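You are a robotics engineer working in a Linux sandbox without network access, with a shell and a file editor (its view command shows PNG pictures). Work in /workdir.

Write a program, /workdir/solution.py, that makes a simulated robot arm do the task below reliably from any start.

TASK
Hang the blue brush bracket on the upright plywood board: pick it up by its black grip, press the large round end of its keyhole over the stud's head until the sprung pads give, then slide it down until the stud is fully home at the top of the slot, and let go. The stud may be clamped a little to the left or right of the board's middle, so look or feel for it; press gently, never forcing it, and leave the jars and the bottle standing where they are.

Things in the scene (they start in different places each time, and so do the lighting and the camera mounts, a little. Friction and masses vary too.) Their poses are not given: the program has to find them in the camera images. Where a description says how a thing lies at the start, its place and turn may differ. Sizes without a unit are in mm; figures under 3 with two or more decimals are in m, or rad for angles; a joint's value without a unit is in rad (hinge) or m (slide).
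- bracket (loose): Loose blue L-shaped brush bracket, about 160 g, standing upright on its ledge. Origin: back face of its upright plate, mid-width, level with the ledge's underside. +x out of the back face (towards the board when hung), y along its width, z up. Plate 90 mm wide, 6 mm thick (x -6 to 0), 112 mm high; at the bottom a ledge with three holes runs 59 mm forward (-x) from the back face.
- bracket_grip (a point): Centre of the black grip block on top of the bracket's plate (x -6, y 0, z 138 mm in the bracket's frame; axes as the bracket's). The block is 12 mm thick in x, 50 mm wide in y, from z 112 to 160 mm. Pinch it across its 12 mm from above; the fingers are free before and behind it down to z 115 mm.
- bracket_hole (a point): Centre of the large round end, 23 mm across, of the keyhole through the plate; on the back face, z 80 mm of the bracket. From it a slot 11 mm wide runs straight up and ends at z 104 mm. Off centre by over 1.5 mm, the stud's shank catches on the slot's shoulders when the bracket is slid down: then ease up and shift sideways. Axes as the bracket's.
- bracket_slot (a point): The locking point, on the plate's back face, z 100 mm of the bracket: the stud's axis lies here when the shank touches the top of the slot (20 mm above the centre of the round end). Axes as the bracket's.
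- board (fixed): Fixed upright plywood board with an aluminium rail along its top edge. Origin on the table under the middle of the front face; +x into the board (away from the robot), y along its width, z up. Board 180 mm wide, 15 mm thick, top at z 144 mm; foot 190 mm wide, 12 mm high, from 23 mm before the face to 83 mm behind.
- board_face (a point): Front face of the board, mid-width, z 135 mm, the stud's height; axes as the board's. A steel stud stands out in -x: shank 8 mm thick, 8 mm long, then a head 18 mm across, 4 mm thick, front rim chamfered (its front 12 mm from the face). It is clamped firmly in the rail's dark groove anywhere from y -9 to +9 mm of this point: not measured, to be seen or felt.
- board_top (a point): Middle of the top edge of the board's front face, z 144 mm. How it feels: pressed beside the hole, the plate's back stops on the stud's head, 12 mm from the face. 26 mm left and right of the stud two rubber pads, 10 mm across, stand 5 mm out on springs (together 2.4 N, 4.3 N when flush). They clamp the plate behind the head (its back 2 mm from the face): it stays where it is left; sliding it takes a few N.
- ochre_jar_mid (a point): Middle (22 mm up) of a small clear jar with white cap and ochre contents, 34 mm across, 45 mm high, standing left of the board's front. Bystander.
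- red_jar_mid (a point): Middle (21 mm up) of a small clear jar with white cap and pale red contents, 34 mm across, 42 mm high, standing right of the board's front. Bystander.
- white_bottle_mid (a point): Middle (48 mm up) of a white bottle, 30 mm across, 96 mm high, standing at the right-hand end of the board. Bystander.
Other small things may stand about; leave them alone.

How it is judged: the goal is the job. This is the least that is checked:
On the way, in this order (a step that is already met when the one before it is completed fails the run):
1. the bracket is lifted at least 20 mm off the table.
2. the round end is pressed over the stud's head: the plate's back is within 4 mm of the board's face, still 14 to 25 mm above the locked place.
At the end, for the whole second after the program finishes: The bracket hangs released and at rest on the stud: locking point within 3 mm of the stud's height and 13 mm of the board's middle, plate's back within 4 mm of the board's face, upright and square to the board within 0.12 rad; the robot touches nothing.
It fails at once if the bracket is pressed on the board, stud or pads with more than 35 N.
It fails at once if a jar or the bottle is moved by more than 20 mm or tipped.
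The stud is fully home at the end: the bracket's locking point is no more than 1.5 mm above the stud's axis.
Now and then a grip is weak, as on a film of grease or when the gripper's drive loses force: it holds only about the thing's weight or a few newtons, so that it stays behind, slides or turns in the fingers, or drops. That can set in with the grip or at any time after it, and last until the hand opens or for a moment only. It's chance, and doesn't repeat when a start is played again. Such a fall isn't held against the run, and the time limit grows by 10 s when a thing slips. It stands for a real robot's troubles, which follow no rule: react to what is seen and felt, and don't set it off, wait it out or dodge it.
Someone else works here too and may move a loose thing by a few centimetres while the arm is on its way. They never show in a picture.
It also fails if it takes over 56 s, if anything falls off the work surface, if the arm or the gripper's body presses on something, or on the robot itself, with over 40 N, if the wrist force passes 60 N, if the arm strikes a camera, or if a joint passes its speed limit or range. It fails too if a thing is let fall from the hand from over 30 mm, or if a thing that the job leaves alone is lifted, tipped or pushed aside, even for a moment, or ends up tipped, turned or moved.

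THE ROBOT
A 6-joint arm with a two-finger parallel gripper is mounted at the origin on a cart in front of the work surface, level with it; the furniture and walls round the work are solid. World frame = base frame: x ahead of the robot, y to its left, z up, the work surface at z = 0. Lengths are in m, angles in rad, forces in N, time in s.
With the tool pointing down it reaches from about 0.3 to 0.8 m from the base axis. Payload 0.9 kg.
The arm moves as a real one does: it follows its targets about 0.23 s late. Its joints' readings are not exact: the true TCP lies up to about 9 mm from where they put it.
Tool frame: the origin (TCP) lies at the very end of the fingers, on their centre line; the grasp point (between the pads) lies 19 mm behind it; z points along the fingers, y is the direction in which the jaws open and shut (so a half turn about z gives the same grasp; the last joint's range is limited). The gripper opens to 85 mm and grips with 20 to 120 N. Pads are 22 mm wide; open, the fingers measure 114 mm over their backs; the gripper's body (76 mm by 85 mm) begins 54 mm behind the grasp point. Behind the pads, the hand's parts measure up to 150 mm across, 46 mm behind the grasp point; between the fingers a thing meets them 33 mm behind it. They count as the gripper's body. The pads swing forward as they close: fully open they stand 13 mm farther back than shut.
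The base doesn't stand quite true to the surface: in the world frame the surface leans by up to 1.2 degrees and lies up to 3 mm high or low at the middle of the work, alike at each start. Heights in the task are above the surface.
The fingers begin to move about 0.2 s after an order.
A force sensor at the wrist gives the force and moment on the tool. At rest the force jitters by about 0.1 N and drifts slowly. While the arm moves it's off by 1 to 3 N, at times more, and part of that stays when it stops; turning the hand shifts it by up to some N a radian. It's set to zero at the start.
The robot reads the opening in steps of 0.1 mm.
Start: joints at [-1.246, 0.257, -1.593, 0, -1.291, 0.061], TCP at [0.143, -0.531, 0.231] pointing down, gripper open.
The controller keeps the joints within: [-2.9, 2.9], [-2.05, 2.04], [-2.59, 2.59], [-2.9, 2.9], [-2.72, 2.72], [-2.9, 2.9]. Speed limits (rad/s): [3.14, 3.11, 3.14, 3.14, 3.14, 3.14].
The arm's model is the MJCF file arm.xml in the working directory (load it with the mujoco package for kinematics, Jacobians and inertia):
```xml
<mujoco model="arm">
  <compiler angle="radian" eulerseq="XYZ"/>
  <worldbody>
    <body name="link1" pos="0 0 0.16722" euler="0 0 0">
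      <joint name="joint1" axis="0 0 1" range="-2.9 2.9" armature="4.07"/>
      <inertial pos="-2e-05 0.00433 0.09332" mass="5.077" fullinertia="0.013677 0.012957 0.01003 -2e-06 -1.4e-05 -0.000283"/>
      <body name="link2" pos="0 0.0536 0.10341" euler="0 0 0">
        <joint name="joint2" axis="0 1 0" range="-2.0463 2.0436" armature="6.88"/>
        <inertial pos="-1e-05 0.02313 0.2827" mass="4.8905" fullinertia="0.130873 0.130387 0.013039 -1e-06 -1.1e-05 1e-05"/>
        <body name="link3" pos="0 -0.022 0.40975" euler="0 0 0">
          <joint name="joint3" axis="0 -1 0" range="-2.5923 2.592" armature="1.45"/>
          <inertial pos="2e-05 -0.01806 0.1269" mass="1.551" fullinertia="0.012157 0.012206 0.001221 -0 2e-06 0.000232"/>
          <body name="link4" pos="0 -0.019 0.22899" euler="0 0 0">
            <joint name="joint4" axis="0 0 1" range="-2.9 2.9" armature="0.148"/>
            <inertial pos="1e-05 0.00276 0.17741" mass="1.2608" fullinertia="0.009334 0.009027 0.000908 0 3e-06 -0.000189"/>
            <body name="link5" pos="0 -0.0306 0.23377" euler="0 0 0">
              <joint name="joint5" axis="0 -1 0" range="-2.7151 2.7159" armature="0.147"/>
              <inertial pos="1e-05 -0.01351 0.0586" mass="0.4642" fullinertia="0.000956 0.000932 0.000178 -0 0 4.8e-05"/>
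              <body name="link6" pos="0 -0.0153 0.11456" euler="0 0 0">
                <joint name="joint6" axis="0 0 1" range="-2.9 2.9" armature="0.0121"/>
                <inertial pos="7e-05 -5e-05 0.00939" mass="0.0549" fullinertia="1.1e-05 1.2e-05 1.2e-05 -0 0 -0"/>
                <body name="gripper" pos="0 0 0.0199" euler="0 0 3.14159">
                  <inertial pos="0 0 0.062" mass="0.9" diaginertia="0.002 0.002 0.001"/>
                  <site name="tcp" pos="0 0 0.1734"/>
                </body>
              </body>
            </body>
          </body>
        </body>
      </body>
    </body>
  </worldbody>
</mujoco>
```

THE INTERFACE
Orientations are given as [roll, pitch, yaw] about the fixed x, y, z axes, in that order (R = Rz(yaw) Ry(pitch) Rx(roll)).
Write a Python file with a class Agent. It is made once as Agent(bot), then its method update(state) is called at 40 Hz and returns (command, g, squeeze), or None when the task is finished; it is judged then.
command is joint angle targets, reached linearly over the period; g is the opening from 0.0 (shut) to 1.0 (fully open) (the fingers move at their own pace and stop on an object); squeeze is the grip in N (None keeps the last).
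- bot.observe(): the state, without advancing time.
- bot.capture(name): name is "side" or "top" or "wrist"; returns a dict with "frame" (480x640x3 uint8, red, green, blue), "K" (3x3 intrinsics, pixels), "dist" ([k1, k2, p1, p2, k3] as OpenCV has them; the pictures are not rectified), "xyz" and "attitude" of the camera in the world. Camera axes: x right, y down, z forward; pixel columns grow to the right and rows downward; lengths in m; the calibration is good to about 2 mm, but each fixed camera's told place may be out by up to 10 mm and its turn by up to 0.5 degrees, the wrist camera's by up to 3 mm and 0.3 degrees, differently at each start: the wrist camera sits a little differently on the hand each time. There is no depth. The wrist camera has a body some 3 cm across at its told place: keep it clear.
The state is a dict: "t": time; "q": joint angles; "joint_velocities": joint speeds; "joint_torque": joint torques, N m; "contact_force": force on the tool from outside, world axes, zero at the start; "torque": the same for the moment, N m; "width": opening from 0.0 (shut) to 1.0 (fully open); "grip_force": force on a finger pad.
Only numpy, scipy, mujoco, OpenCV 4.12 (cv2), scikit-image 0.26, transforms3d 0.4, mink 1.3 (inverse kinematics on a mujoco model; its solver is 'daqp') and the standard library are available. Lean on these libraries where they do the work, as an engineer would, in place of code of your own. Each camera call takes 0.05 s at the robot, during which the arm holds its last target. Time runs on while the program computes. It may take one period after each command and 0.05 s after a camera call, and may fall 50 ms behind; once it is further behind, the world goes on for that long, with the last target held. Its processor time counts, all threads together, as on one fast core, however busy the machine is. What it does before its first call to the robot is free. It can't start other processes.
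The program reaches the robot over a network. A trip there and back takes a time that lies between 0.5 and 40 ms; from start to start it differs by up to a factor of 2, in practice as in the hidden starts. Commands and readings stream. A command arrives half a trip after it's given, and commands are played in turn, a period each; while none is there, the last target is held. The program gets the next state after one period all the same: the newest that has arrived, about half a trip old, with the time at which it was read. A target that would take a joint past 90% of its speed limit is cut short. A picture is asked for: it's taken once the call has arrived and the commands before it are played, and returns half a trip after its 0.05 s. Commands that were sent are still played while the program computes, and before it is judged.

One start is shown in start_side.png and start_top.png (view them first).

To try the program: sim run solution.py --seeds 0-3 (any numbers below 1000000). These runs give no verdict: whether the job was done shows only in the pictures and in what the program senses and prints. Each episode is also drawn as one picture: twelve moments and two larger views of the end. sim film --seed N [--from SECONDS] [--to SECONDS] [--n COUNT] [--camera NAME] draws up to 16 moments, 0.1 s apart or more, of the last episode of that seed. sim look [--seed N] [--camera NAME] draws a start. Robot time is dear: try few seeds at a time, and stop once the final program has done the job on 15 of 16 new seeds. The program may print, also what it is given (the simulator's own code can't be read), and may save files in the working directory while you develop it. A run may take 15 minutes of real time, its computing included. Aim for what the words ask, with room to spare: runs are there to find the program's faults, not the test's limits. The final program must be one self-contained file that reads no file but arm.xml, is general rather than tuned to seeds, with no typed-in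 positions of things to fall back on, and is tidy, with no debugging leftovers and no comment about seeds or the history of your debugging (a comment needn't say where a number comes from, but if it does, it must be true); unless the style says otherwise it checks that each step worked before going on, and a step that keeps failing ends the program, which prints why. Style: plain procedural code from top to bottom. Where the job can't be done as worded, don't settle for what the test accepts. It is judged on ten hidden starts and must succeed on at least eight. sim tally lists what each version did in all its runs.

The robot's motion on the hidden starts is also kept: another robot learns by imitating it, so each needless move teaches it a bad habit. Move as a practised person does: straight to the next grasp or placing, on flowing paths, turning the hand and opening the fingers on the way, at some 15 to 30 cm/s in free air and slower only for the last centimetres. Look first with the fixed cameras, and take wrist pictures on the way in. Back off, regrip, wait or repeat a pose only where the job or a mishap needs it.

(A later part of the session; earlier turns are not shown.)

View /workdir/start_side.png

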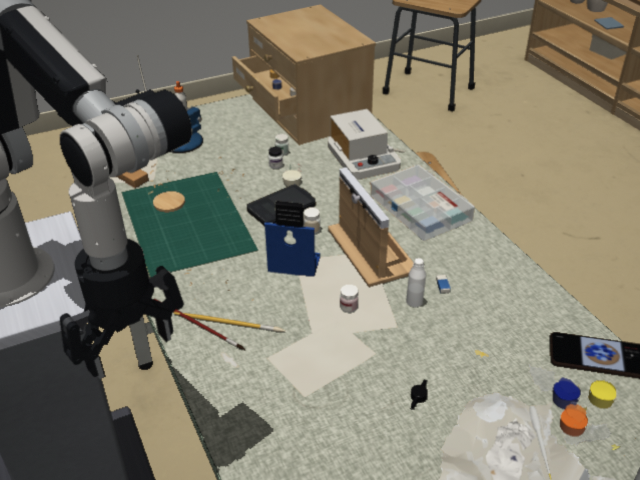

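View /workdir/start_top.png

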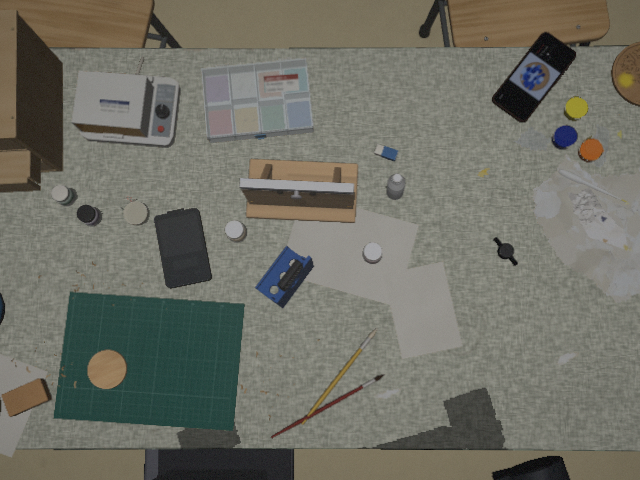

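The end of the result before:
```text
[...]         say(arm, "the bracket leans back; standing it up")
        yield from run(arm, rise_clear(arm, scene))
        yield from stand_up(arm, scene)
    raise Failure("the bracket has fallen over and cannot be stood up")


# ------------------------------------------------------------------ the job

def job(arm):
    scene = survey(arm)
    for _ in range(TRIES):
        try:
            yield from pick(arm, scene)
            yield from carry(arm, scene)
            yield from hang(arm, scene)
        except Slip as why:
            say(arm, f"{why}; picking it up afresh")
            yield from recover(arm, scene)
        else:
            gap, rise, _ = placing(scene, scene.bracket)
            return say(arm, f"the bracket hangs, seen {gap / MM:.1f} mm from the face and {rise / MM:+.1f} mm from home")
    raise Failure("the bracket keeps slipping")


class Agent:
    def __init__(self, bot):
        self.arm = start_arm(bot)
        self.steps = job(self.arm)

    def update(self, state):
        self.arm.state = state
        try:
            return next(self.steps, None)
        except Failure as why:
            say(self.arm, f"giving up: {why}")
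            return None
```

```bash
cd /workdir && wc -l solution.py && sed -n 1,520p solution.py
```

```bash
cd /workdir && sed -n 520,1100p solution.py
```

```text
1035 solution.py
"""Hang the blue brush bracket on the stud of the plywood board.

The top camera finds bracket and board roughly. The wrist camera then measures both by
fitting their outlines to its pictures; as it sees the two in the same picture, the errors
of the arm and of the camera's mount cancel. Pressing and sliding are ended by feel.

Units are m, rad, N and s, but the shapes are written in mm. Poses are 4x4 matrices. The
"hand" frame is the tool frame turned over: origin at the fingertips, z up, jaws along y.
"""
from collections import deque
from types import SimpleNamespace

import cv2
import mink
import mujoco
import numpy as np
from numpy.linalg import inv, norm
from scipy.spatial import ConvexHull
from scipy.spatial.transform import Rotation

MM = 0.001
PERIOD = 1 / 40
LAG = 0.23                  # how late the arm follows its targets
SPEED = 0.30                # top speed in free air
TURN_RATE = 2.0             # top rate of turning the hand
WRIST_RANGE = 2.6           # how far the last joint is planned to turn
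SQUEEZE = 80.0
FULL_OPENING = 85 * MM
NARROW_OPENING = 22 * MM
FINGER_THICKNESS = 14.5 * MM
HOVER = 75 * MM             # height above the grasp at which the fingers are clear of the grip
PRESS = 7.0                 # force on the board; the pads need 4.3 N of it
TRIES = 4

GRASP = np.array([-6, 0, 122]) * MM     # the fingertips in the bracket's frame
HOLE_Z, SLOT_Z, STUD_Z = 80 * MM, 100 * MM, 135 * MM
SLOT_LENGTH = SLOT_Z - HOLE_Z
HEAD_FRONT = 12 * MM                    # from the board's face


class Failure(Exception):
    """The job cannot be finished; the message says why."""


class Slip(Exception):
    """The bracket is not firmly in the fingers; the message says how that showed."""


# ------------------------------------------------------------------ poses

def pose(xyz=(0, 0, 0), rpy=(0, 0, 0)):
    T = np.eye(4)
    T[:3, :3] = Rotation.from_euler("xyz", rpy).as_matrix()
    T[:3, 3] = xyz
    return T


def coords(T):
    """[x, y, z, roll, pitch, yaw] of a pose."""
    return np.r_[T[:3, 3], Rotation.from_matrix(T[:3, :3]).as_euler("xyz")]


def apply(T, points):
    return points @ T[:3, :3].T + T[:3, 3]


def at_level(T, z):
    """T moved straight up or down to this height."""
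    return pose((0, 0, z - T[2, 3])) @ T


def wrap(angle):
    return (angle + np.pi) % (2 * np.pi) - np.pi


# ------------------------------------------------------------------ shapes
# Things are sets of convex solids. Sizes that the task leaves out (the ledge's holes, lip
# and cheeks, the rail's depth, rounded edges) were measured in wrist pictures.

TABLE, BLUE, BLACK, WOOD, RAIL_TOP, RAIL, STEEL = range(7)
COLOURS = np.array([(140, 140, 125), (35, 70, 135), (14, 14, 14), (140, 110, 70),
                    (180, 180, 185), (65, 65, 68), (120, 118, 125)])
CIRCLE = np.array([(np.cos(a), np.sin(a)) for a in np.arange(16) * np.pi / 8])


def solid(corners, colour, on_stud=False):
    corners = np.unique(corners, axis=0) * MM
    faces = np.unique(ConvexHull(corners).equations.round(7), axis=0)
    return SimpleNamespace(corners=corners, faces=faces, colour=colour, on_stud=on_stud)


def block(xs, ys, zs, colour, bevel=0.0):
    box = np.array([(x, y, z) for x in xs for y in ys for z in zs])
    inward = np.sign(box.mean(0) - box)
    return solid(np.vstack([box + bevel * inward * (1 - axis) for axis in np.eye(3)]), colour)


def peg(rings, y, colour):
    """A round part along x at the stud's height, which moves with the stud; rings are (x, radius)."""
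    return solid([(x, y + r * c, STUD_Z / MM + r * s) for x, r in rings for c, s in CIRCLE], colour, True)


BRACKET = SimpleNamespace(
    solids=[block((-6, 0), (-45, 45), (0, 112), BLUE),
            block((-59, 0), (-45, 45), (0, 6), BLUE),
            block((-59, -55.5), (-45, 45), (0, 11), BLUE),
            block((-23, 0), (41, 45), (0, 34), BLUE),
            block((-23, 0), (-45, -41), (0, 34), BLUE),
            block((-12, 0), (-25, 25), (113.5, 160), BLACK, bevel=2.6)],
    holes=np.array([(-31, y, 6, 8) for y in (-28, 0, 28)]) * MM,    # x, y, top, radius
    centre=np.array([0, 0, HOLE_Z]))
BOARD = SimpleNamespace(
    solids=[block((-22.2, 81.7), (-95, 95), (0, 12), WOOD),
            block((0, 15), (-90, 90), (12, 127), WOOD),
            block((0, 15), (-90.3, 90.3), (127, 143.9), RAIL),
            block((0, 15), (-90.3, 90.3), (143.9, 144), RAIL_TOP),
            peg([(0, 4), (-8, 4)], 0, STEEL),
            peg([(-8, 9), (-10.5, 9), (-12, 7.5)], 0, STEEL),
            peg([(0, 4.8), (-4.5, 4.8)], -26, BLACK),
            peg([(0, 4.8), (-4.5, 4.8)], 26, BLACK)],
    holes=[],
    centre=np.array([0, 0, STUD_Z]))
HAND_IN_PICTURE = np.array([(0, 479), (190, 320), (255, 272), (450, 272), (560, 325), (639, 375), (639, 479)])


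# ------------------------------------------------------------------ seeing

# How far off a guessed pose may be: three shifts, then three turns.
ROUGH = (0.02, 0.02, 0.001, 0.005, 0.005, 0.2)      # on the table, for a fixed camera
LOOSE = (0.01, 0.01, 0.01, 0.03, 0.03, 0.1)         # first seen by the wrist camera
CLOSE = (0.002, 0.002, 0.002, 0.01, 0.01, 0.02)     # seen by the wrist camera a moment ago
IN_HAND = (0.003, 0.00015, 0.003, 0.02, 0.02, 0.02)     # between the pads, where it tends to slide down

# Turns at which the bracket is sought. After a drop it may lean forward on the board's foot, or back on its face.
SAME_TURN = [(0, 0, yaw) for yaw in (0, -0.15, 0.15)]
ANY_TURN = [(0, 0, yaw) for yaw in np.arange(32) * np.pi / 16]
LEANING = [(0, pitch, yaw) for pitch in (-0.2, 0.25, 0.4, 0.55, 0.7, 0.85) for yaw in np.arange(-5, 6) * 0.15]


def photograph(bot, name):
    """A picture with its calibration; `clear` marks the pixels that do not show the hand."""
    raw = bot.capture(name)
    rgb = cv2.GaussianBlur(raw["frame"].astype(np.float32), (0, 0), 0.6)
    rgb = np.maximum(rgb - np.float32(np.percentile(rgb[::8, ::8], 2) - 10), 0)     # take off the veil of glare
    clear = np.zeros(rgb.shape[:2], np.uint8)
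    clear[3:-3, 3:-3] = 1
    if name == "wrist":
        hand = cv2.fillPoly(np.zeros_like(clear), [HAND_IN_PICTURE], 1)
        dark = cv2.inRange(rgb, (0, 0, 0), (float(np.median(rgb[440::4, 280:420:4])) + 18,) * 3)
        clear[cv2.dilate(hand & dark, np.ones((7, 7))) > 0] = 0
        cv2.fillPoly(clear, [HAND_IN_PICTURE + (0, 35)], 0)
    camera = pose(raw["xyz"], raw["attitude"])
    return SimpleNamespace(rgb=rgb, clear=clear, K=raw["K"], dist=raw["dist"],
                           camera=camera, view=inv(camera), eye=camera[:3, 3])


def project(shot, T, points):
    """Pixels of points given in the frame T."""
    seen = apply(shot.view @ T, points)
    flat = np.clip(seen[:, :2] / np.maximum(seen[:, 2:], 0.01), -2, 2)
    flat *= 1 + shot.dist[0] * (flat ** 2).sum(1, keepdims=True)
    return flat * np.diag(shot.K)[:2] + shot.K[:2, 2]


def rays(shot, pixels):
    """World directions of pixels, scaled to unit depth."""
    flat = cv2.undistortPoints(np.reshape(pixels, (-1, 1, 2)).astype(float), shot.K, shot.dist)[:, 0]
    return np.c_[flat, np.ones(len(flat))] @ shot.camera[:3, :3].T


def at_height(shot, pixels, z):
    along = rays(shot, pixels)
    return shot.eye + along * (z - shot.eye[2]) / along[:, 2:]


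def sample(image, pixels, how=cv2.INTER_LINEAR):
    return cv2.remap(image, pixels.astype(np.float32), None, how)


def tint(rgb):
    """Log colour with most of the brightness taken out, so that shadows count little."""
    return np.log(rgb + np.float32(20)) @ (np.eye(3, dtype=np.float32) - np.float32(0.8 / 3))


def hull(shot, T, points):
    """Those of the points that lie on their outline in the picture, in order."""
    return points[cv2.convexHull(project(shot, T, points).astype(np.float32), returnPoints=False)[:, 0]]


def first_hit(thing, stud, eye, along):
    """Colour and depth of what rays from the eye meet first, in the thing's frame."""
    colour, depth = np.full(len(along), TABLE), np.full(len(along), np.inf)
    for part in thing.solids:
        normals, offsets = part.faces[:, :3], part.faces[:, 3]
        rate = normals @ along.T + 1e-12
        cross = -(normals @ (eye - [0, stud * part.on_stud, 0]) + offsets)[:, None] / rate
        enter = (cross * (rate < 0)).max(0)
        hit = (enter < (cross + 1e18 * (rate < 0)).min(0)) & (enter < depth)
        spot = eye + enter[:, None] * along
        for x, y, top, radius in thing.holes:
            hit &= (np.hypot(spot[:, 0] - x, spot[:, 1] - y) > radius) | (spot[:, 2] > top + MM)
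        colour[hit], depth[hit] = part.colour, enter[hit]
    return colour, depth


def outline(shot, thing, T, stud, spacing, board=None):
    """Points where the picture should change colour if the thing stands at T.

    Returns the points, their outward normals in the picture, the change of tint from outside
    to inside (divided by its squared size), and which of the points move with the stud.
    If the board's pose is given, points that it hides are left out.
    """
    eye = apply(inv(T), shot.eye)
    loops = [(part.corners + [0, stud * part.on_stud, 0], 1, part.colour, part.on_stud) for part in thing.solids]
    for x, y, top, radius in thing.holes:
        near_side = CIRCLE @ (eye[:2] - [x, y]) > 0
        loops.append((np.c_[[x, y] + radius * CIRCLE, top * near_side], -1, BLUE, False))
    rows = []
    for corners, side, colour, on_stud in loops:
        loop = hull(shot, T, corners)
        loop = np.vstack([loop, loop[:1]])
        steps = np.diff(project(shot, T, loop), axis=0)
        lengths = norm(steps, axis=1) + 1e-9
        run = np.r_[0, np.cumsum(lengths)]
        where = np.arange(1, run[-1], spacing / 2 if on_stud else spacing)
        k = np.searchsorted(run, where) - 1
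        points = loop[k] + ((where - run[k]) / lengths[k])[:, None] * (loop[k + 1] - loop[k])
        normals = side * steps[k, ::-1] * [1, -1] / lengths[k, None]
        rows.append(np.c_[points, normals, np.tile([colour, on_stud], (len(k), 1))])
    rows = np.vstack(rows)
    if len(rows):
        rows = rows[sample(shot.clear, project(shot, T, rows[:, :3])[None], cv2.INTER_NEAREST)[0] > 0]
    if not len(rows):
        return [], [], [], []
    points, normals, colour = rows[:, :3], rows[:, 3:5], rows[:, 5].astype(int)
    pixels = project(shot, T, points)
    inside, _ = first_hit(thing, stud, eye, rays(shot, pixels - 1.5 * normals) @ T[:3, :3])
    beside = rays(shot, pixels + 0.15 * normals)
    outside, depth = first_hit(thing, stud, eye, beside @ T[:3, :3])
    if board is not None:
        depth = np.minimum(depth, first_hit(BOARD, 0.0, apply(inv(board), shot.eye), beside @ board[:3, :3])[1])
    keep = (inside == colour) & (outside != colour) & (depth > apply(shot.view @ T, points)[:, 2] - 1.5 * MM)
    keep &= (colour != RAIL) & (outside != RAIL) | (colour != WOOD) & (outside != WOOD)    # moves with the light
    change = tint(COLOURS[colour[keep]]) - tint(COLOURS[outside[keep]])
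    return points[keep], normals[keep], change / (change ** 2).sum(1, keepdims=True), rows[keep, 6]


def find_edges(shot, pixels, normals, change, reach):
    """Distance along each normal to the expected change of colour, and how clear it is (0 to 1)."""
    span = np.arange(-reach - 2.5, reach + 2.6, 0.5)
    line = pixels[:, None] + span[:, None] * normals[:, None]
    sideways = (normals[:, ::-1] * [1, -1])[:, None]
    rgb = sum(sample(shot.rgb, line + d * sideways) for d in (-1, 0, 1)) / 3
    likeness = (tint(rgb) @ change[:, :, None])[..., 0]
    drop = likeness[:, 3:-7] - likeness[:, 7:-3]
    best = np.argmax(drop * (1 - 0.3 * (span[5:-5] / reach) ** 2), axis=1)
    row = np.arange(len(best))
    # The edge's exact place follows from how the colours of its two sides mix across it. A fourth,
    # constant channel lets brightness decide where the two differ little in hue.
    mix = rgb[row[:, None], best[:, None] + np.arange(11)].astype(float)
    mix = np.dstack([mix, np.broadcast_to(0.8 * mix.mean((1, 2))[:, None] + 1, mix.shape[:2])])
    sides = mix[:, [0, -1]]
    shares = np.linalg.solve(sides @ sides.mT + 1e-3 * np.eye(2), sides @ mix.mT)
    inside = shares[:, 0] / np.maximum(shares.sum(1), 0.1)
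    distance = span[best] + 0.5 * (np.clip(inside, 0, 1).sum(1) - 0.5)
    return distance, np.clip((drop[row, best] - 0.04) / 0.15, 0, 1)


def fit(shot, thing, guess, spread, reaches, stud=0.0, stud_spread=1e-6, board=None):
    """Pull a guessed pose onto the picture's edges, looking `reaches` pixels far in turn.

    `spread` is how far off the guess may be: three shifts and three turns in the thing's frame.
    Returns the pose, the stud's offset and the share of the outline that was found.
    """
    def posed(v):
        return guess @ pose(thing.centre + v[:3], v[3:6]) @ pose(-thing.centre)

    v = np.zeros(7)
    prior = np.diag(np.r_[spread, stud_spread] ** -2.0)
    for reach in reaches:
        T = posed(v)
        points, normals, change, on_stud = outline(shot, thing, T, stud + v[6], 3 if reach < 3 else 5, board)
        if len(points) < 20:
            return guess, stud, 0.0
        pixels = project(shot, T, points)
        distance, clarity = find_edges(shot, pixels, normals, change, reach)
        nudged = [project(shot, posed(v + d), points + np.outer(on_stud, [0, d[6], 0])) for d in 1e-5 * np.eye(7)]
        slopes = ((nudged - pixels) * normals).sum(2).T / 1e-5
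        step = np.zeros(7)
        for scale in np.geomspace(reach, max(0.7, reach / 6), 6):
            weighted = slopes.T * clarity / (1 + ((distance - slopes @ step) / scale) ** 2) ** 2
            step = np.linalg.solve(weighted @ slopes + prior, weighted @ distance - prior @ v)
        v += step
    return posed(v), stud + v[6], np.mean((clarity > 0.3) & (abs(distance - slopes @ step) < 1.2))


def shift_onto_edges(shot, thing, T, stud, reach):
    """T after the level shift, within reach, that puts its outline on the clearest edges."""
    points, normals, change, _ = outline(shot, thing, T, stud, 10)
    if len(points) < 20:
        return T
    grid = np.arange(-reach, reach + MM, 2 * MM)
    shifts = np.array([(x, y) for x in grid for y in grid])
    pixels = project(shot, T, points)
    slopes = np.array([project(shot, pose(d) @ T, points) - pixels for d in MM * np.eye(3)[:2]]) / MM
    moved = pixels + np.tensordot(shifts, slopes, 1)
    tints = tint(cv2.GaussianBlur(shot.rgb, (0, 0), 1.2))
    drop = sample(tints, moved - 3 * normals) - sample(tints, moved + 3 * normals)
    score = np.clip(np.einsum("spc,pc->sp", drop, change), -0.7, 0.7).sum(1)
    return pose([*shifts[np.argmax(score)], 0]) @ T


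def paint_bracket(shot, T, grip=0, shrink=1):
    """The bracket's silhouette: 1 where it is blue, and `grip` where it is black."""
    image = np.zeros(np.array(shot.clear.shape) // shrink, np.uint8)
    for part in BRACKET.solids:
        corners = (16 / shrink * project(shot, T, part.corners)).astype(np.int32)
        cv2.fillConvexPoly(image, cv2.convexHull(corners), 1 if part.colour == BLUE else grip, shift=4)
    return image & shot.clear[::shrink, ::shrink]


def centroid(mask):
    moments = cv2.moments(mask)
    return np.array([moments["m10"], moments["m01"]]) / max(moments["m00"], 1)


def blue_patches(shot):
    """The large patches of blue in a picture, at half size, the largest first."""
    red, green, blue = cv2.split(shot.rgb[::2, ::2])
    mask = (blue - np.maximum(red, green) > 0.06 * (red + green + blue + 40)) & (shot.clear[::2, ::2] > 0)
    mask = cv2.medianBlur(mask.astype(np.uint8), 3)
    _, labels = cv2.connectedComponents(cv2.dilate(mask, np.ones((5, 5))))
    areas = np.bincount(labels[mask > 0], minlength=1)
    return [mask & (labels == k) for k in np.argsort(-areas)[:3] if areas[k] > max(areas.max() / 3, 50)]


def overlap(shot, T, patch):
    drawn = paint_bracket(shot, T, shrink=2)
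    return np.count_nonzero(drawn & patch) / max(np.count_nonzero(drawn | patch), 1)


def find_standing_bracket(shot, guess, turns, spread, board=None):
    """The bracket standing at one of these turns (roll, pitch, yaw) from the guess; None if it isn't seen so."""
    height = guess[2, 3] + 20 * MM
    for patch in blue_patches(shot):
        middle = at_height(shot, 2 * centroid(patch), height)[0]
        offset = (middle - apply(guess, np.array([-20, 0, 20]) * MM)) * (1, 1, 0)
        poses = []
        for turn in turns:
            T = guess @ pose(rpy=turn)
            for _ in range(2):      # shift the silhouette onto the patch
                drawn = paint_bracket(shot, pose(offset) @ T, shrink=2)
                if drawn.any():
                    offset = offset + middle - at_height(shot, 2 * centroid(drawn), height)[0]
            poses.append(pose(offset) @ T)
        best = max(poses, key=lambda T: overlap(shot, T, patch))
        T, _, found = fit(shot, BRACKET, best, spread, (8, 5, 3, 2), board=board)
        if found > 0.75 and overlap(shot, T, patch) > 0.45:
            return T
    return None


def find_board(shot):
    """The board in the top picture, sought among wood-coloured patches of its foot's size."""
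    red, green, blue = cv2.split(shot.rgb)
    warmth = cv2.GaussianBlur((red - blue) / (red + green + blue + 20), (0, 0), 1)
    wood = (warmth > np.median(warmth[::4, ::4]) + 0.04).astype(np.uint8)
    wood = cv2.morphologyEx(wood, cv2.MORPH_OPEN, np.ones((5, 5)))
    wood = cv2.morphologyEx(wood, cv2.MORPH_CLOSE, np.ones((17, 17)))
    guesses = []
    for contour in cv2.findContours(wood, cv2.RETR_EXTERNAL, cv2.CHAIN_APPROX_SIMPLE)[0]:
        (x, y), (a, b), degrees = cv2.minAreaRect(at_height(shot, contour, 12 * MM)[:, :2].astype(np.float32))
        yaw = np.radians(degrees) + (np.pi / 2 if a > b else 0)
        if np.cos(yaw - np.arctan2(y, x)) < 0:
            yaw += np.pi
        misfit = abs(min(a, b) - 106 * MM) + abs(max(a, b) - 190 * MM)
        guesses.append((misfit, pose((x, y, 0), (0, 0, yaw)) @ pose((-30 * MM, 0, 0))))
    for _, T in sorted(guesses, key=lambda entry: entry[0])[:3]:
        T = shift_onto_edges(shot, BOARD, T, 0.0, 16 * MM)
        T, stud, found = fit(shot, BOARD, T, ROUGH, (6, 4, 2.5), 0.0, 9 * MM)
        if found > 0.6:
            return T, stud
    raise Failure("the board is not to be seen in the top picture")


# ------------------------------------------------------------------ moving
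# The hand's target is a sum of smooth moves. A move may start before the last has ended,
# which rounds corners and lets a picture correct a move that is under way.

TURN_OVER = pose(rpy=(np.pi, 0, 0))


def hand_now(arm):
    arm.reading.update(arm.state["q"])
    return arm.reading.get_transform_frame_to_world("tcp", "site").as_matrix() @ TURN_OVER


def hand_coords(T):
    """Coordinates of a hand pose, with the yaw that the last joint reaches without a full turn."""
    x = coords(T)
    bearing = np.arctan2(x[1], x[0])
    x[5] = bearing + wrap(x[5] - bearing)
    return x


def goal_pose(arm):
    return pose(arm.goal[:3], arm.goal[3:])


def move(arm, hand, speed=SPEED, least=0.3):
    """Start a move from the present goal to this hand pose; returns how long it takes."""
    goal = hand_coords(hand)
    step = goal - arm.goal
    seconds = max(np.pi / 2 * norm(step[:3]) / speed, np.pi / 2 * norm(step[3:]) / TURN_RATE, least)
    arm.moves.append((step, arm.clock, seconds))
    arm.goal = goal
    return seconds


def shift(arm, by, speed=SPEED, least=0.3):
    return move(arm, pose(by) @ goal_pose(arm), speed, least)


def time_left(arm):
    return max([start + seconds - arm.clock for _, start, seconds in arm.moves], default=0.0)


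def target(arm, clock):
    return arm.goal - sum(step * (1 + np.cos(np.pi * min((clock - start) / seconds, 1))) / 2
                          for step, start, seconds in arm.moves)


def brake(arm, seconds=0.15):
    """Drop all moves and slow to a stop."""
    x = target(arm, arm.clock)
    step = (target(arm, arm.clock + PERIOD) - x) / PERIOD * 4 * seconds / np.pi
    arm.goal, arm.moves = x + step / 2, [(step, arm.clock - seconds, 2 * seconds)]


def halt(arm):
    """Drop all moves and stay where the hand is now, which takes the load off a contact."""
    arm.goal, arm.moves = hand_coords(hand_now(arm)), []


def tick(arm):
    """Send one period's command."""
    arm.clock += PERIOD
    arm.moves = [(step, start, seconds) for step, start, seconds in arm.moves if start + seconds > arm.clock]
    x = target(arm, arm.clock)
    arm.task.set_target(mink.SE3.from_matrix(pose(x[:3], x[3:]) @ TURN_OVER))
    for _ in range(2):
        arm.solution.integrate_inplace(mink.solve_ik(arm.solution, [arm.task], 1.0, "daqp", 1e-6), 1.0)
    if norm(arm.task.compute_error(arm.solution)) > 0.005:
        raise Failure("the hand's path leaves the arm's reach")
    yield arm.solution.q.copy(), arm.opening / FULL_OPENING, SQUEEZE
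    arm.forces.append(np.array(arm.state["contact_force"]))


def force(arm, samples=2):
    return np.mean(list(arm.forces)[-samples:], axis=0)


def width(arm):
    return arm.state["width"] * FULL_OPENING


def fingers_empty(arm):
    return width(arm) < 8 * MM


def grip_weak(arm):
    return arm.state["grip_force"] < SQUEEZE / 2


def run(arm, seconds, until=None):
    """Let the moves run on for a while; stops early and returns True once `until(arm)` holds."""
    for _ in range(round(seconds / PERIOD)):
        yield from tick(arm)
        if until and until(arm):
            return True
    return False


def close_fingers(arm):
    arm.opening = 0.0
    yield from run(arm, 1.2, lambda arm: arm.state["grip_force"] > 0.8 * SQUEEZE and width(arm) < 14 * MM)


def open_fingers(arm, opening):
    arm.opening = opening
    if not (yield from run(arm, 1.5, lambda arm: width(arm) > min(opening - 2 * MM, 24 * MM))):
        raise Failure("the fingers do not open")


def start_arm(bot):
    model = mujoco.MjModel.from_xml_path("arm.xml")
    arm = SimpleNamespace(bot=bot, state=None, reading=mink.Configuration(model), solution=mink.Configuration(model),
                          task=mink.FrameTask("tcp", "site", position_cost=1.0, orientation_cost=1.0),
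                          clock=0.0, moves=[], opening=FULL_OPENING, forces=deque(maxlen=8))
    arm.state = bot.observe()
    arm.solution.update(arm.state["q"])
    halt(arm)
    arm.hand_in_camera = photograph(bot, "wrist").view @ hand_now(arm)
    return arm


# ------------------------------------------------------------------ what is where
# `scene` holds the poses of board and bracket, the stud's offset along the board, `held`
# (the bracket's pose in the hand) and `stand` (its pose where it last stood on the table).
# At the board, the bracket's place is told by its gap from the face, its rise above the
# locked place and how far it is aside of the stud.

def say(arm, text):
    print(f"{arm.state['t']:5.1f} s  {text}")


def bracket_at(scene, gap, rise, aside=0.0):
    return scene.board @ pose((-gap, scene.stud + aside, STUD_Z - SLOT_Z + rise))
```

```text

def hand_at(scene, gap, rise, aside=0.0):
    return bracket_at(scene, gap, rise, aside) @ inv(scene.held)


def placing(scene, bracket):
    """Gap, rise and aside for a pose of the bracket."""
    x, y, z = apply(inv(scene.board) @ bracket, np.array([0, 0, SLOT_Z]))
    return -x, z - STUD_Z, y - scene.stud


def placing_now(arm, scene):
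    return placing(scene, hand_now(arm) @ scene.held)


def on_stud(scene, most_gap=7 * MM):
    gap, rise, aside = placing(scene, scene.bracket)
    return gap < most_gap and -8 * MM < rise < SLOT_LENGTH + 8 * MM and abs(aside) < 8 * MM


def tilt(T):
    return np.arccos(np.clip(T[2, 2], -1, 1))


def slid_by(before, after):
    """How far the bracket has moved in the plane of its plate from one pose to another."""
    ends = np.array([(0, 0, 40 * MM), GRASP])
    return norm((apply(inv(before) @ after, ends) - ends)[:, 1:], axis=1).max()


def raised_in_view(shot, thing, T, dz):
    """T moved along the line of sight to the thing's centre, so that it is dz higher and looks the same."""
    sight = apply(T, thing.centre) - shot.eye
    return pose(sight * dz / (sight @ T[:3, 2])) @ T


def survey(arm):
    top = photograph(arm.bot, "top")
    bracket = find_standing_bracket(top, pose(), ANY_TURN, ROUGH)
    if bracket is None:
        raise Failure("no standing bracket is to be seen in the top picture")
    board, stud = find_board(top)
    return SimpleNamespace(board=board, stud=stud, board_measured=False,
                           bracket=bracket, stand=bracket, held=None, rest=None)


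def look_at_standing(arm, scene):
    """Measure the standing bracket; returns how far its grip is from where it was thought (inf if unseen)."""
    shot = photograph(arm.bot, "wrist")
    upright = pose(scene.bracket[:3, 3], (0, 0, coords(scene.bracket)[5]))
    for guess, turns in ((scene.bracket, SAME_TURN), (upright, ANY_TURN), (upright, LEANING)):
        bracket = find_standing_bracket(shot, guess, turns, LOOSE, scene.board)
        if bracket is not None:
            off = norm(apply(bracket, GRASP) - apply(scene.bracket, GRASP))
            scene.bracket = scene.stand = bracket
            return off
    return np.inf


def look_near(shot, scene, guess):
    """Measure the bracket near a guess, from which it may have slid or swung; returns whether it was found."""
    bracket, _, found = fit(shot, BRACKET, guess, IN_HAND, (8, 4, 2.5, 2), board=scene.board)
    for patch in blue_patches(shot)[:1] if found < 0.85 else []:
        slid = [guess @ pose(GRASP + [0, 0, z], (roll, 0, 0)) @ pose(-GRASP)
                for z in np.arange(-32, 17, 8) * MM for roll in np.arange(-4, 5) * 0.1]
        guess = max(slid, key=lambda T: overlap(shot, T, patch))
        other, _, other_found = fit(shot, BRACKET, guess, LOOSE, (8, 5, 3, 2), board=scene.board)
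        if other_found > found + 0.05:
            bracket, found = other, other_found
    if found > 0.7:
        scene.bracket = bracket
    return found > 0.7


def look_at_held(arm, scene):
    """Measure the bracket in the hand; returns the picture and how far the bracket has slid (inf if unseen)."""
    shot = photograph(arm.bot, "wrist")
    hand = shot.camera @ arm.hand_in_camera
    expected = hand @ scene.held
    if not look_near(shot, scene, expected):
        return shot, np.inf
    slide = slid_by(expected, scene.bracket)
    if slide < 2.5 * MM:        # no more than the camera's doubt about depth
        scene.bracket = raised_in_view(shot, BRACKET, scene.bracket, expected[2, 3] - scene.bracket[2, 3])
    scene.held = inv(hand) @ scene.bracket
    return shot, slide


def check_held(arm, scene):
    """Take a wrist picture, in which the bracket must sit still and straight in the fingers."""
    shot, slide = look_at_held(arm, scene)
    if slide == np.inf:
        raise Slip("the bracket is not to be seen in the fingers")
    if slide > 4 * MM:
        raise Slip(f"the bracket has slid {slide / MM:.0f} mm in the fingers")
    if abs(inv(scene.held)[2, 3] - GRASP[2]) > 7 * MM or tilt(scene.held) > 0.08:
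        raise Slip("the bracket sits badly in the fingers")
    return shot


def look_at_board(shot, scene, search):
    """Measure board and stud past the bracket, seeking them first if `search`; returns whether they were found."""
    shot.clear[cv2.dilate(paint_bracket(shot, scene.bracket, grip=1), np.ones((9, 9))) > 0] = 0
    column, row = project(shot, scene.board, BOARD.centre[None])[0]
    if not (60 < column < 580 and 40 < row < 310):
        return False
    if search:
        guess = shift_onto_edges(shot, BOARD, scene.board, scene.stud, 30 * MM)
        board, stud, found = fit(shot, BOARD, guess, LOOSE, (10, 5, 2.5), scene.stud, 2 * MM)
    else:
        board, stud, found = fit(shot, BOARD, scene.board, CLOSE, (6, 2.5, 2), scene.stud, 1 * MM)
    if found < 0.6:
        return False
    # The table that the bracket stood on gives the board's height better than the picture does.
    table = (inv(board) @ scene.stand)[2, 3]
    if abs(table) < 7 * MM:
        board = raised_in_view(shot, BOARD, board, table)
    scene.board, scene.stud, scene.board_measured = board, stud, True
    return True


# ------------------------------------------------------------------ the steps

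def choose_grasp(arm, scene):
    """The hand's pose in the bracket's frame, the way round that turns the hand least and stays in range."""
    options = []
    for turn in (-np.pi / 2, np.pi / 2):
        grasp = pose(GRASP, (0, 0, turn))
        stops = [hand_coords(T @ grasp) for T in (scene.bracket, bracket_at(scene, 0, 0))]
        wrist = max(abs(x[5] - np.arctan2(x[1], x[0])) for x in stops)
        turning = abs(stops[0][5] - arm.goal[5]) + abs(stops[1][5] - stops[0][5])
        options.append((turning + 100 * max(wrist - WRIST_RANGE, 0), grasp))
    return min(options, key=lambda entry: entry[0])[1]


def room_behind_grip(scene):
    """The widest opening at which a finger passes between the grip and the stud's head."""
    distance = -apply(inv(scene.board) @ scene.bracket, GRASP)[0]
    return 2 * (distance - HEAD_FRONT - FINGER_THICKNESS - 4 * MM)


def opening_for(scene):
    """As wide as there is room for, since someone may yet move the bracket."""
    return np.clip(room_behind_grip(scene), NARROW_OPENING, FULL_OPENING)


def rise_clear(arm, scene):
    """Start a move straight up until the fingers are above a standing bracket; returns how long it takes."""
    return shift(arm, (0, 0, max(scene.stand[2, 3] + GRASP[2] + HOVER - arm.goal[2], 0)), 0.2)


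def go_over_bracket(arm, scene, grasp, lead):
    """Bring the hand over the grip, rising first if it is low; returns `lead` seconds before it is there."""
    over = scene.bracket @ pose((0, 0, HOVER)) @ grasp
    if arm.goal[2] < over[2, 3] - 25 * MM:
        yield from run(arm, 0.7 * rise_clear(arm, scene))
    move(arm, over, SPEED if norm(over[:3, 3] - arm.goal[:3]) > 0.1 else 0.15)
    yield from run(arm, time_left(arm) - lead)


def between_fingers(arm, scene):
    """Whether the open fingers, at their goal, pass on either side of the grip."""
    ends = apply(inv(goal_pose(arm)) @ scene.bracket, GRASP + np.array([(0, -25, 20), (0, 25, 20)]) * MM)
    return abs(ends[:, 1]).max() < arm.opening / 2 - 7 * MM


def descend_on_grip(arm, scene, grasp):
    """Lower the open fingers round the grip, following it by pictures; returns whether they got there."""
    rest = force(arm, 6)
    seconds = 0.45 * move(arm, scene.bracket @ grasp, 0.15)
    for look in range(TRIES):
        if (yield from run(arm, seconds, lambda arm: force(arm)[2] - rest[2] > 12)):
            break
        off = look_at_standing(arm, scene)
        if off == np.inf or not between_fingers(arm, scene):
            break
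        move(arm, scene.bracket @ grasp, 0.1, 0.25)
        if look > 0 and off < 6 * MM:
            return True
        seconds = time_left(arm)
    halt(arm)
    return False


def pick(arm, scene):
    """Reach for the standing bracket and close on its grip."""
    for _ in range(TRIES):
        grasp = choose_grasp(arm, scene)
        off = coords(inv(scene.bracket @ grasp) @ goal_pose(arm))
        if norm(off[:2]) > 5 * MM or norm(off[3:]) > 0.15:
            arm.opening = opening_for(scene)
            yield from go_over_bracket(arm, scene, grasp, 0.3)
            if look_at_standing(arm, scene) == np.inf:
                yield from run(arm, time_left(arm) + LAG)
                find_again(arm, scene)
            grasp = choose_grasp(arm, scene)
            arm.opening = opening_for(scene)
            yield from go_over_bracket(arm, scene, grasp, 0.25)
        if room_behind_grip(scene) < NARROW_OPENING:
            grasp = pose((0, 0, 25 * MM)) @ grasp      # too near the board: keep the fingertips above the stud
        if (yield from descend_on_grip(arm, scene, grasp)):
            yield from close_fingers(arm)
            scene.held = inv(hand_now(arm)) @ scene.bracket
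            if fingers_empty(arm) or grip_weak(arm):
                raise Slip("the fingers have no firm grip")
            return
        say(arm, "the bracket is not where it was seen; reaching again")
        yield from run(arm, rise_clear(arm, scene))
    raise Failure("the fingers do not get round the bracket's grip")


def carry_on(arm, scene, seconds, to_gap=-np.inf):
    """Let the moves run on, for a while or to a gap, as long as the grip holds."""
    for _ in range(round(seconds / PERIOD)):
        yield from tick(arm)
        if grip_weak(arm) and not fingers_empty(arm):
            check_held(arm, scene)
            yield from tick(arm)
        if grip_weak(arm) or fingers_empty(arm):
            raise Slip("the fingers have shut" if fingers_empty(arm) else "the grip has gone weak")
        if placing_now(arm, scene)[0] < to_gap:
            return


def carry(arm, scene):
    """Lift the bracket over the jars, turn it, and bring its keyhole in front of the stud."""
    lift = shift(arm, (0, 0, STUD_Z - HOLE_Z + 8 * MM), 0.2)
    yield from carry_on(arm, scene, 0.55 * lift)
    # It lines up with the stud far enough out to turn freely, and then comes in between the jars.
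    turn = abs(coords(inv(scene.board) @ scene.bracket)[5])
    gap = max(placing(scene, scene.bracket)[0], np.interp(turn, (0.2, 1.2), (55 * MM, 100 * MM)))
    across = move(arm, at_level(hand_at(scene, gap, SLOT_LENGTH), arm.goal[2]), 0.25, 0.6)
    yield from carry_on(arm, scene, 0.3 * lift)
    look_at_board(check_held(arm, scene), scene, search=True)
    yield from carry_on(arm, scene, 0.55 * across - 0.3 * lift)
    move(arm, at_level(hand_at(scene, 50 * MM, SLOT_LENGTH), arm.goal[2] - 4 * MM), 0.2, 0.45 * across + 0.2)
    yield from carry_on(arm, scene, time_left(arm) - 0.15)
    for _ in range(TRIES):
        if look_at_board(check_held(arm, scene), scene, search=True):
            return
        yield from carry_on(arm, scene, time_left(arm) + LAG)
    raise Failure("the board is not to be seen in the wrist picture")


def line_up(arm, scene):
    """Come close before the stud, until a picture asks for no more than a small correction."""
    for _ in range(TRIES):
        move(arm, hand_at(scene, 22 * MM, SLOT_LENGTH), 0.08)
        yield from carry_on(arm, scene, time_left(arm) - 0.05)
        seen = look_at_board(check_held(arm, scene), scene, search=False)
        _, rise, aside = placing(scene, goal_pose(arm) @ scene.held)
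        if seen and np.hypot(rise - SLOT_LENGTH, aside) < 4 * MM:
            return
    raise Failure("the pictures do not agree on where the stud is")


def felt(arm, scene):
    """Force on the hand in the board's axes, from the reading taken in free air before the stud."""
    return (force(arm) - scene.rest) @ scene.board[:3, :3]


def keep_pressing(arm, scene, newtons, gain):
    """Move the goal a little towards the board or away from it, to hold this pressing force."""
    speed = np.clip(gain * (newtons + felt(arm, scene)[0]), -6 * MM, 6 * MM)
    arm.goal[:3] += scene.board[:3, 0] * speed * PERIOD


def press_flush(arm, scene):
    """Press on until the plate stops; returns whether it lies on the board's face, by feel or else by sight."""
    for _ in range(round(3.0 / PERIOD)):
        yield from tick(arm)
        gap, pressing = placing_now(arm, scene)[0], -felt(arm, scene)[0]
        if gap < 3.5 * MM and pressing > PRESS - 1:
            return True
        if (gap > 7 * MM and pressing > PRESS + 3) or gap < -5 * MM or fingers_empty(arm):
            break
        if not arm.moves:
            keep_pressing(arm, scene, PRESS, 1.5 * MM)
    halt(arm)
    return look_at_held(arm, scene)[1] < np.inf and on_stud(scene, 3.5 * MM)


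def press_over_head(arm, scene):
    """Press the keyhole's round end over the stud's head; if the plate stops on the head, try a little beside."""
    for up, aside in np.array([(0, 0), (0, 0), (2.5, 0), (-2.5, 0), (0, 2.5), (0, -2.5)]) * MM:
        yield from line_up(arm, scene)
        move(arm, hand_at(scene, 22 * MM, SLOT_LENGTH + up, aside), 0.05)
        seconds = move(arm, hand_at(scene, 0, SLOT_LENGTH + up, aside), 0.035)
        yield from carry_on(arm, scene, seconds, to_gap=HEAD_FRONT + 4 * MM)
        scene.rest = force(arm, 6)
        # From here on the stud is the best support for the bracket, so even a weak grip goes on.
        if (yield from press_flush(arm, scene)):
            return
        say(arm, "the plate did not reach the board; lining up again")
    raise Failure("the keyhole does not go over the stud's head")


def slide_down(arm, scene):
    """Slide the pressed bracket down until something stops it; returns whether a stop was felt."""
    drag, rises = [4.0], deque(maxlen=5)
    for _ in range(round(6.0 / PERIOD)):
        yield from tick(arm)
        _, sideways, upward = felt(arm, scene)
        rise = placing_now(arm, scene)[1]
        rises.append(rise)
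        stalled = len(rises) == rises.maxlen and rises[0] - rise < 0.4 * MM
        stop = np.clip(np.median(drag) + 4, 7, 13) if rise < 5 * MM else 13
        if upward > (stop if stalled else 18):
            return True
        if rise < -4 * MM or fingers_empty(arm):
            break
        if not stalled:
            drag.append(upward)
        # Once the plate is behind the head it need not be pressed flush. A shoulder of the slot
        # pushes the plate sideways, and the hand gives way to that.
        keep_pressing(arm, scene, PRESS if rise > SLOT_LENGTH - 5 * MM else PRESS - 2.5, 0.7 * MM)
        give = (sideways - np.clip(sideways, -2.5, 2.5)) * 0.8 * MM
        arm.goal[:3] += scene.board[:3, :3] @ [0, give, -np.clip(1.8 * rise, 9 * MM, 30 * MM)] * PERIOD
    return False


def regrip_on_stud(arm, scene):
    """Take a fresh grip of the hanging bracket and press it upright against the board."""
    grasp = inv(scene.held)
    grasp = pose((grasp[0, 3], 0, GRASP[2]), (0, 0, np.copysign(np.pi / 2, coords(grasp)[5])))
    yield from open_fingers(arm, NARROW_OPENING + 8 * MM)
    look_near(photograph(arm.bot, "wrist"), scene, scene.bracket)
    yield from run(arm, move(arm, scene.bracket @ grasp, 0.08) + 2 * LAG)
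    scene.rest = force(arm, 4)
    yield from close_fingers(arm)
    scene.held = inv(hand_now(arm)) @ scene.bracket
    _, rise, aside = placing(scene, scene.bracket)
    yield from run(arm, move(arm, hand_at(scene, 0, rise, aside), 0.03))


def slide_home(arm, scene):
    """Slide until the top of the slot is felt and a picture agrees."""
    for _ in range(TRIES + 1):
        stopped = yield from slide_down(arm, scene)
        sideways = felt(arm, scene)[1]
        halt(arm)
        yield from tick(arm)
        _, slide = look_at_held(arm, scene)
        if slide == np.inf or not on_stud(scene):
            raise Slip("the bracket is not to be seen on the stud")
        _, rise, aside = placing(scene, scene.bracket)
        firm = stopped and slide < 4 * MM
        if firm and rise < 5 * MM:
            return
        # Only a bracket that is well behind the head may be let go for a fresh grip.
        if rise < SLOT_LENGTH - 6 * MM and (grip_weak(arm) or not firm):
            say(arm, f"the fingers slid with the bracket {rise / MM:.0f} mm above home; gripping again")
            yield from regrip_on_stud(arm, scene)
        else:
            say(arm, f"caught {rise / MM:.0f} mm above home; easing up and shifting sideways")
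            eased = hand_at(scene, 0, min(rise + 4 * MM, SLOT_LENGTH), aside + np.copysign(1.2 * MM, sideways))
            yield from run(arm, move(arm, eased, 0.03) + LAG)
        if not (yield from press_flush(arm, scene)):
            raise Slip("the plate no longer lies on the board")
    raise Failure("the bracket does not slide home")


def let_go(arm, scene):
    """Open and rise clear; returns whether a picture shows the bracket hanging straight and at home."""
    yield from open_fingers(arm, NARROW_OPENING + 12 * MM)
    yield from run(arm, shift(arm, (0, 0, HOVER), 0.2))
    seen = look_near(photograph(arm.bot, "wrist"), scene, bracket_at(scene, 2 * MM, 0))
    yield from run(arm, LAG)
    if not seen or not on_stud(scene):
        raise Slip("the bracket is not to be seen hanging")
    return placing(scene, scene.bracket)[1] < 5 * MM and tilt(inv(scene.board) @ scene.bracket) < 0.1


def hang(arm, scene):
    yield from press_over_head(arm, scene)
    for _ in range(2):
        yield from slide_home(arm, scene)
        if (yield from let_go(arm, scene)):
            return
        say(arm, "the bracket hangs, but not straight and at home; gripping again")
        yield from regrip_on_stud(arm, scene)
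    yield from let_go(arm, scene)
    raise Failure("the bracket does not stay at home")


# ------------------------------------------------------------------ after a slip

def set_down(arm, scene):
    """Stand the bracket on the nearer clear spot: where it stood, or between the jars before the board."""
    shot, slide = look_at_held(arm, scene)
    if slide == np.inf:
        scene.bracket = hand_now(arm) @ scene.held
    look_at_board(shot, scene, search=not scene.board_measured)
    if scene.bracket[2, 3] < scene.stand[2, 3] + 3 * MM and slide > 4 * MM:
        return      # it has stayed on the table
    if placing(scene, scene.bracket)[0] < HEAD_FRONT + 2 * MM:
        rest = force(arm)
        seconds = shift(arm, -20 * MM * scene.board[:3, 0], 0.03)
        if (yield from run(arm, seconds, lambda arm: (force(arm) - rest) @ scene.board[:3, 0] > 18)):
            halt(arm)
            yield from open_fingers(arm, NARROW_OPENING + 12 * MM)
            yield from run(arm, shift(arm, (0, 0, HOVER), 0.2) + LAG)
            raise Failure("the bracket is on the stud, but cannot be seen well enough to check it")
    spots = [bracket_at(scene, 55 * MM, SLOT_Z - STUD_Z, -scene.stud)] if scene.board_measured else []
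    if not spots or placing(scene, scene.stand)[0] > 45 * MM:
        spots.append(scene.stand)
    low = min((spot @ inv(scene.held) for spot in spots),
              key=lambda T: norm((hand_coords(T) - arm.goal) * (1, 1, 0, 0, 0, 0.1)))
    seconds = move(arm, at_level(low, arm.goal[2]), 0.2, 0.2)
    if (yield from run(arm, seconds - 0.15, fingers_empty)):
        return brake(arm)
    rest = force(arm, 6)
    for height, speed, lead in ((4 * MM, 0.07, 0.1), (-8 * MM, 0.015, -LAG)):
        seconds = move(arm, pose((0, 0, height)) @ low, speed)
        if (yield from run(arm, seconds - lead, lambda arm: fingers_empty(arm) or force(arm)[2] - rest[2] > 5)):
            break
    halt(arm)


def find_again(arm, scene):
    """Find the bracket on the table, by the wrist camera or else by the fixed ones."""
    if look_at_standing(arm, scene) < np.inf:
        return
    for name in ("side", "top"):
        bracket = find_standing_bracket(photograph(arm.bot, name), pose(), ANY_TURN, ROUGH)
        if bracket is not None:
            scene.bracket = scene.stand = bracket
            return
    raise Failure("the bracket is not to be seen standing; it may have fallen over")


def wait_for_rest(arm, scene):
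    """Find the loose bracket once it has stopped rocking."""
    for _ in range(TRIES):
        if look_at_standing(arm, scene) < 2 * MM:
            return
        yield from run(arm, 0.25)
    find_again(arm, scene)


def stand_up(arm, scene):
    """Right a bracket that leans back, by pushing the raised lip of its ledge down with shut fingers."""
    push = pose(np.array([-54, 0, 9]) * MM, (0, -0.5, 0)) @ pose(rpy=coords(choose_grasp(arm, scene))[3:])
    start = scene.bracket @ push
    upright = pose(scene.bracket[:3, 3], (0, 0, coords(scene.bracket)[5]))
    arm.opening = 0.0
    yield from run(arm, move(arm, at_level(start, arm.goal[2]), 0.2))
    yield from run(arm, 0.3)
    rest = force(arm, 6)
    for hand, speed, lead in ((pose((0, 0, 12 * MM)) @ start, 0.15, 0.1), (upright @ push, 0.04, -2 * LAG)):
        if (yield from run(arm, move(arm, hand, speed) - lead, lambda arm: norm(force(arm) - rest) > 10)):
            break
    halt(arm)
    scene.bracket = upright
    yield from run(arm, rise_clear(arm, scene))
    arm.opening = opening_for(scene)
    yield from go_over_bracket(arm, scene, choose_grasp(arm, scene), -LAG)


def recover(arm, scene):
    """Get the bracket out of the fingers and standing on the table, and find it there."""
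    brake(arm)
    if arm.opening == 0 and not fingers_empty(arm):
        yield from set_down(arm, scene)
    table = scene.stand[2, 3]
    scene.bracket = hand_now(arm) @ scene.held
    scene.bracket[2, 3] = table
    if fingers_empty(arm) or arm.opening > 0:
        yield from run(arm, 0.5 * rise_clear(arm, scene))
    yield from open_fingers(arm, min(opening_for(scene), 40 * MM))
    yield from run(arm, time_left(arm) + 0.1)
    for _ in range(TRIES):
        yield from wait_for_rest(arm, scene)
        if scene.bracket[2, 3] > table + 22 * MM:
            raise Failure("the bracket is neither on the table nor seen at home on the stud")
        lean = coords(scene.bracket)[4]
        if lean < 0.12:
            return
        if lean > 1.0:
            break
        say(arm, "the bracket leans back; standing it up")
        yield from run(arm, rise_clear(arm, scene))
        yield from stand_up(arm, scene)
    raise Failure("the bracket has fallen over and cannot be stood up")


# ------------------------------------------------------------------ the job

def job(arm):
    scene = survey(arm)
    for _ in range(TRIES):
        try:
            yield from pick(arm, scene)
            yield from carry(arm, scene)
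            yield from hang(arm, scene)
        except Slip as why:
            say(arm, f"{why}; picking it up afresh")
            yield from recover(arm, scene)
        else:
            gap, rise, _ = placing(scene, scene.bracket)
            return say(arm, f"the bracket hangs, seen {gap / MM:.1f} mm from the face and {rise / MM:+.1f} mm from home")
    raise Failure("the bracket keeps slipping")


class Agent:
    def __init__(self, bot):
        self.arm = start_arm(bot)
        self.steps = job(self.arm)

    def update(self, state):
        self.arm.state = state
        try:
            return next(self.steps, None)
        except Failure as why:
            say(self.arm, f"giving up: {why}")
            return None
```

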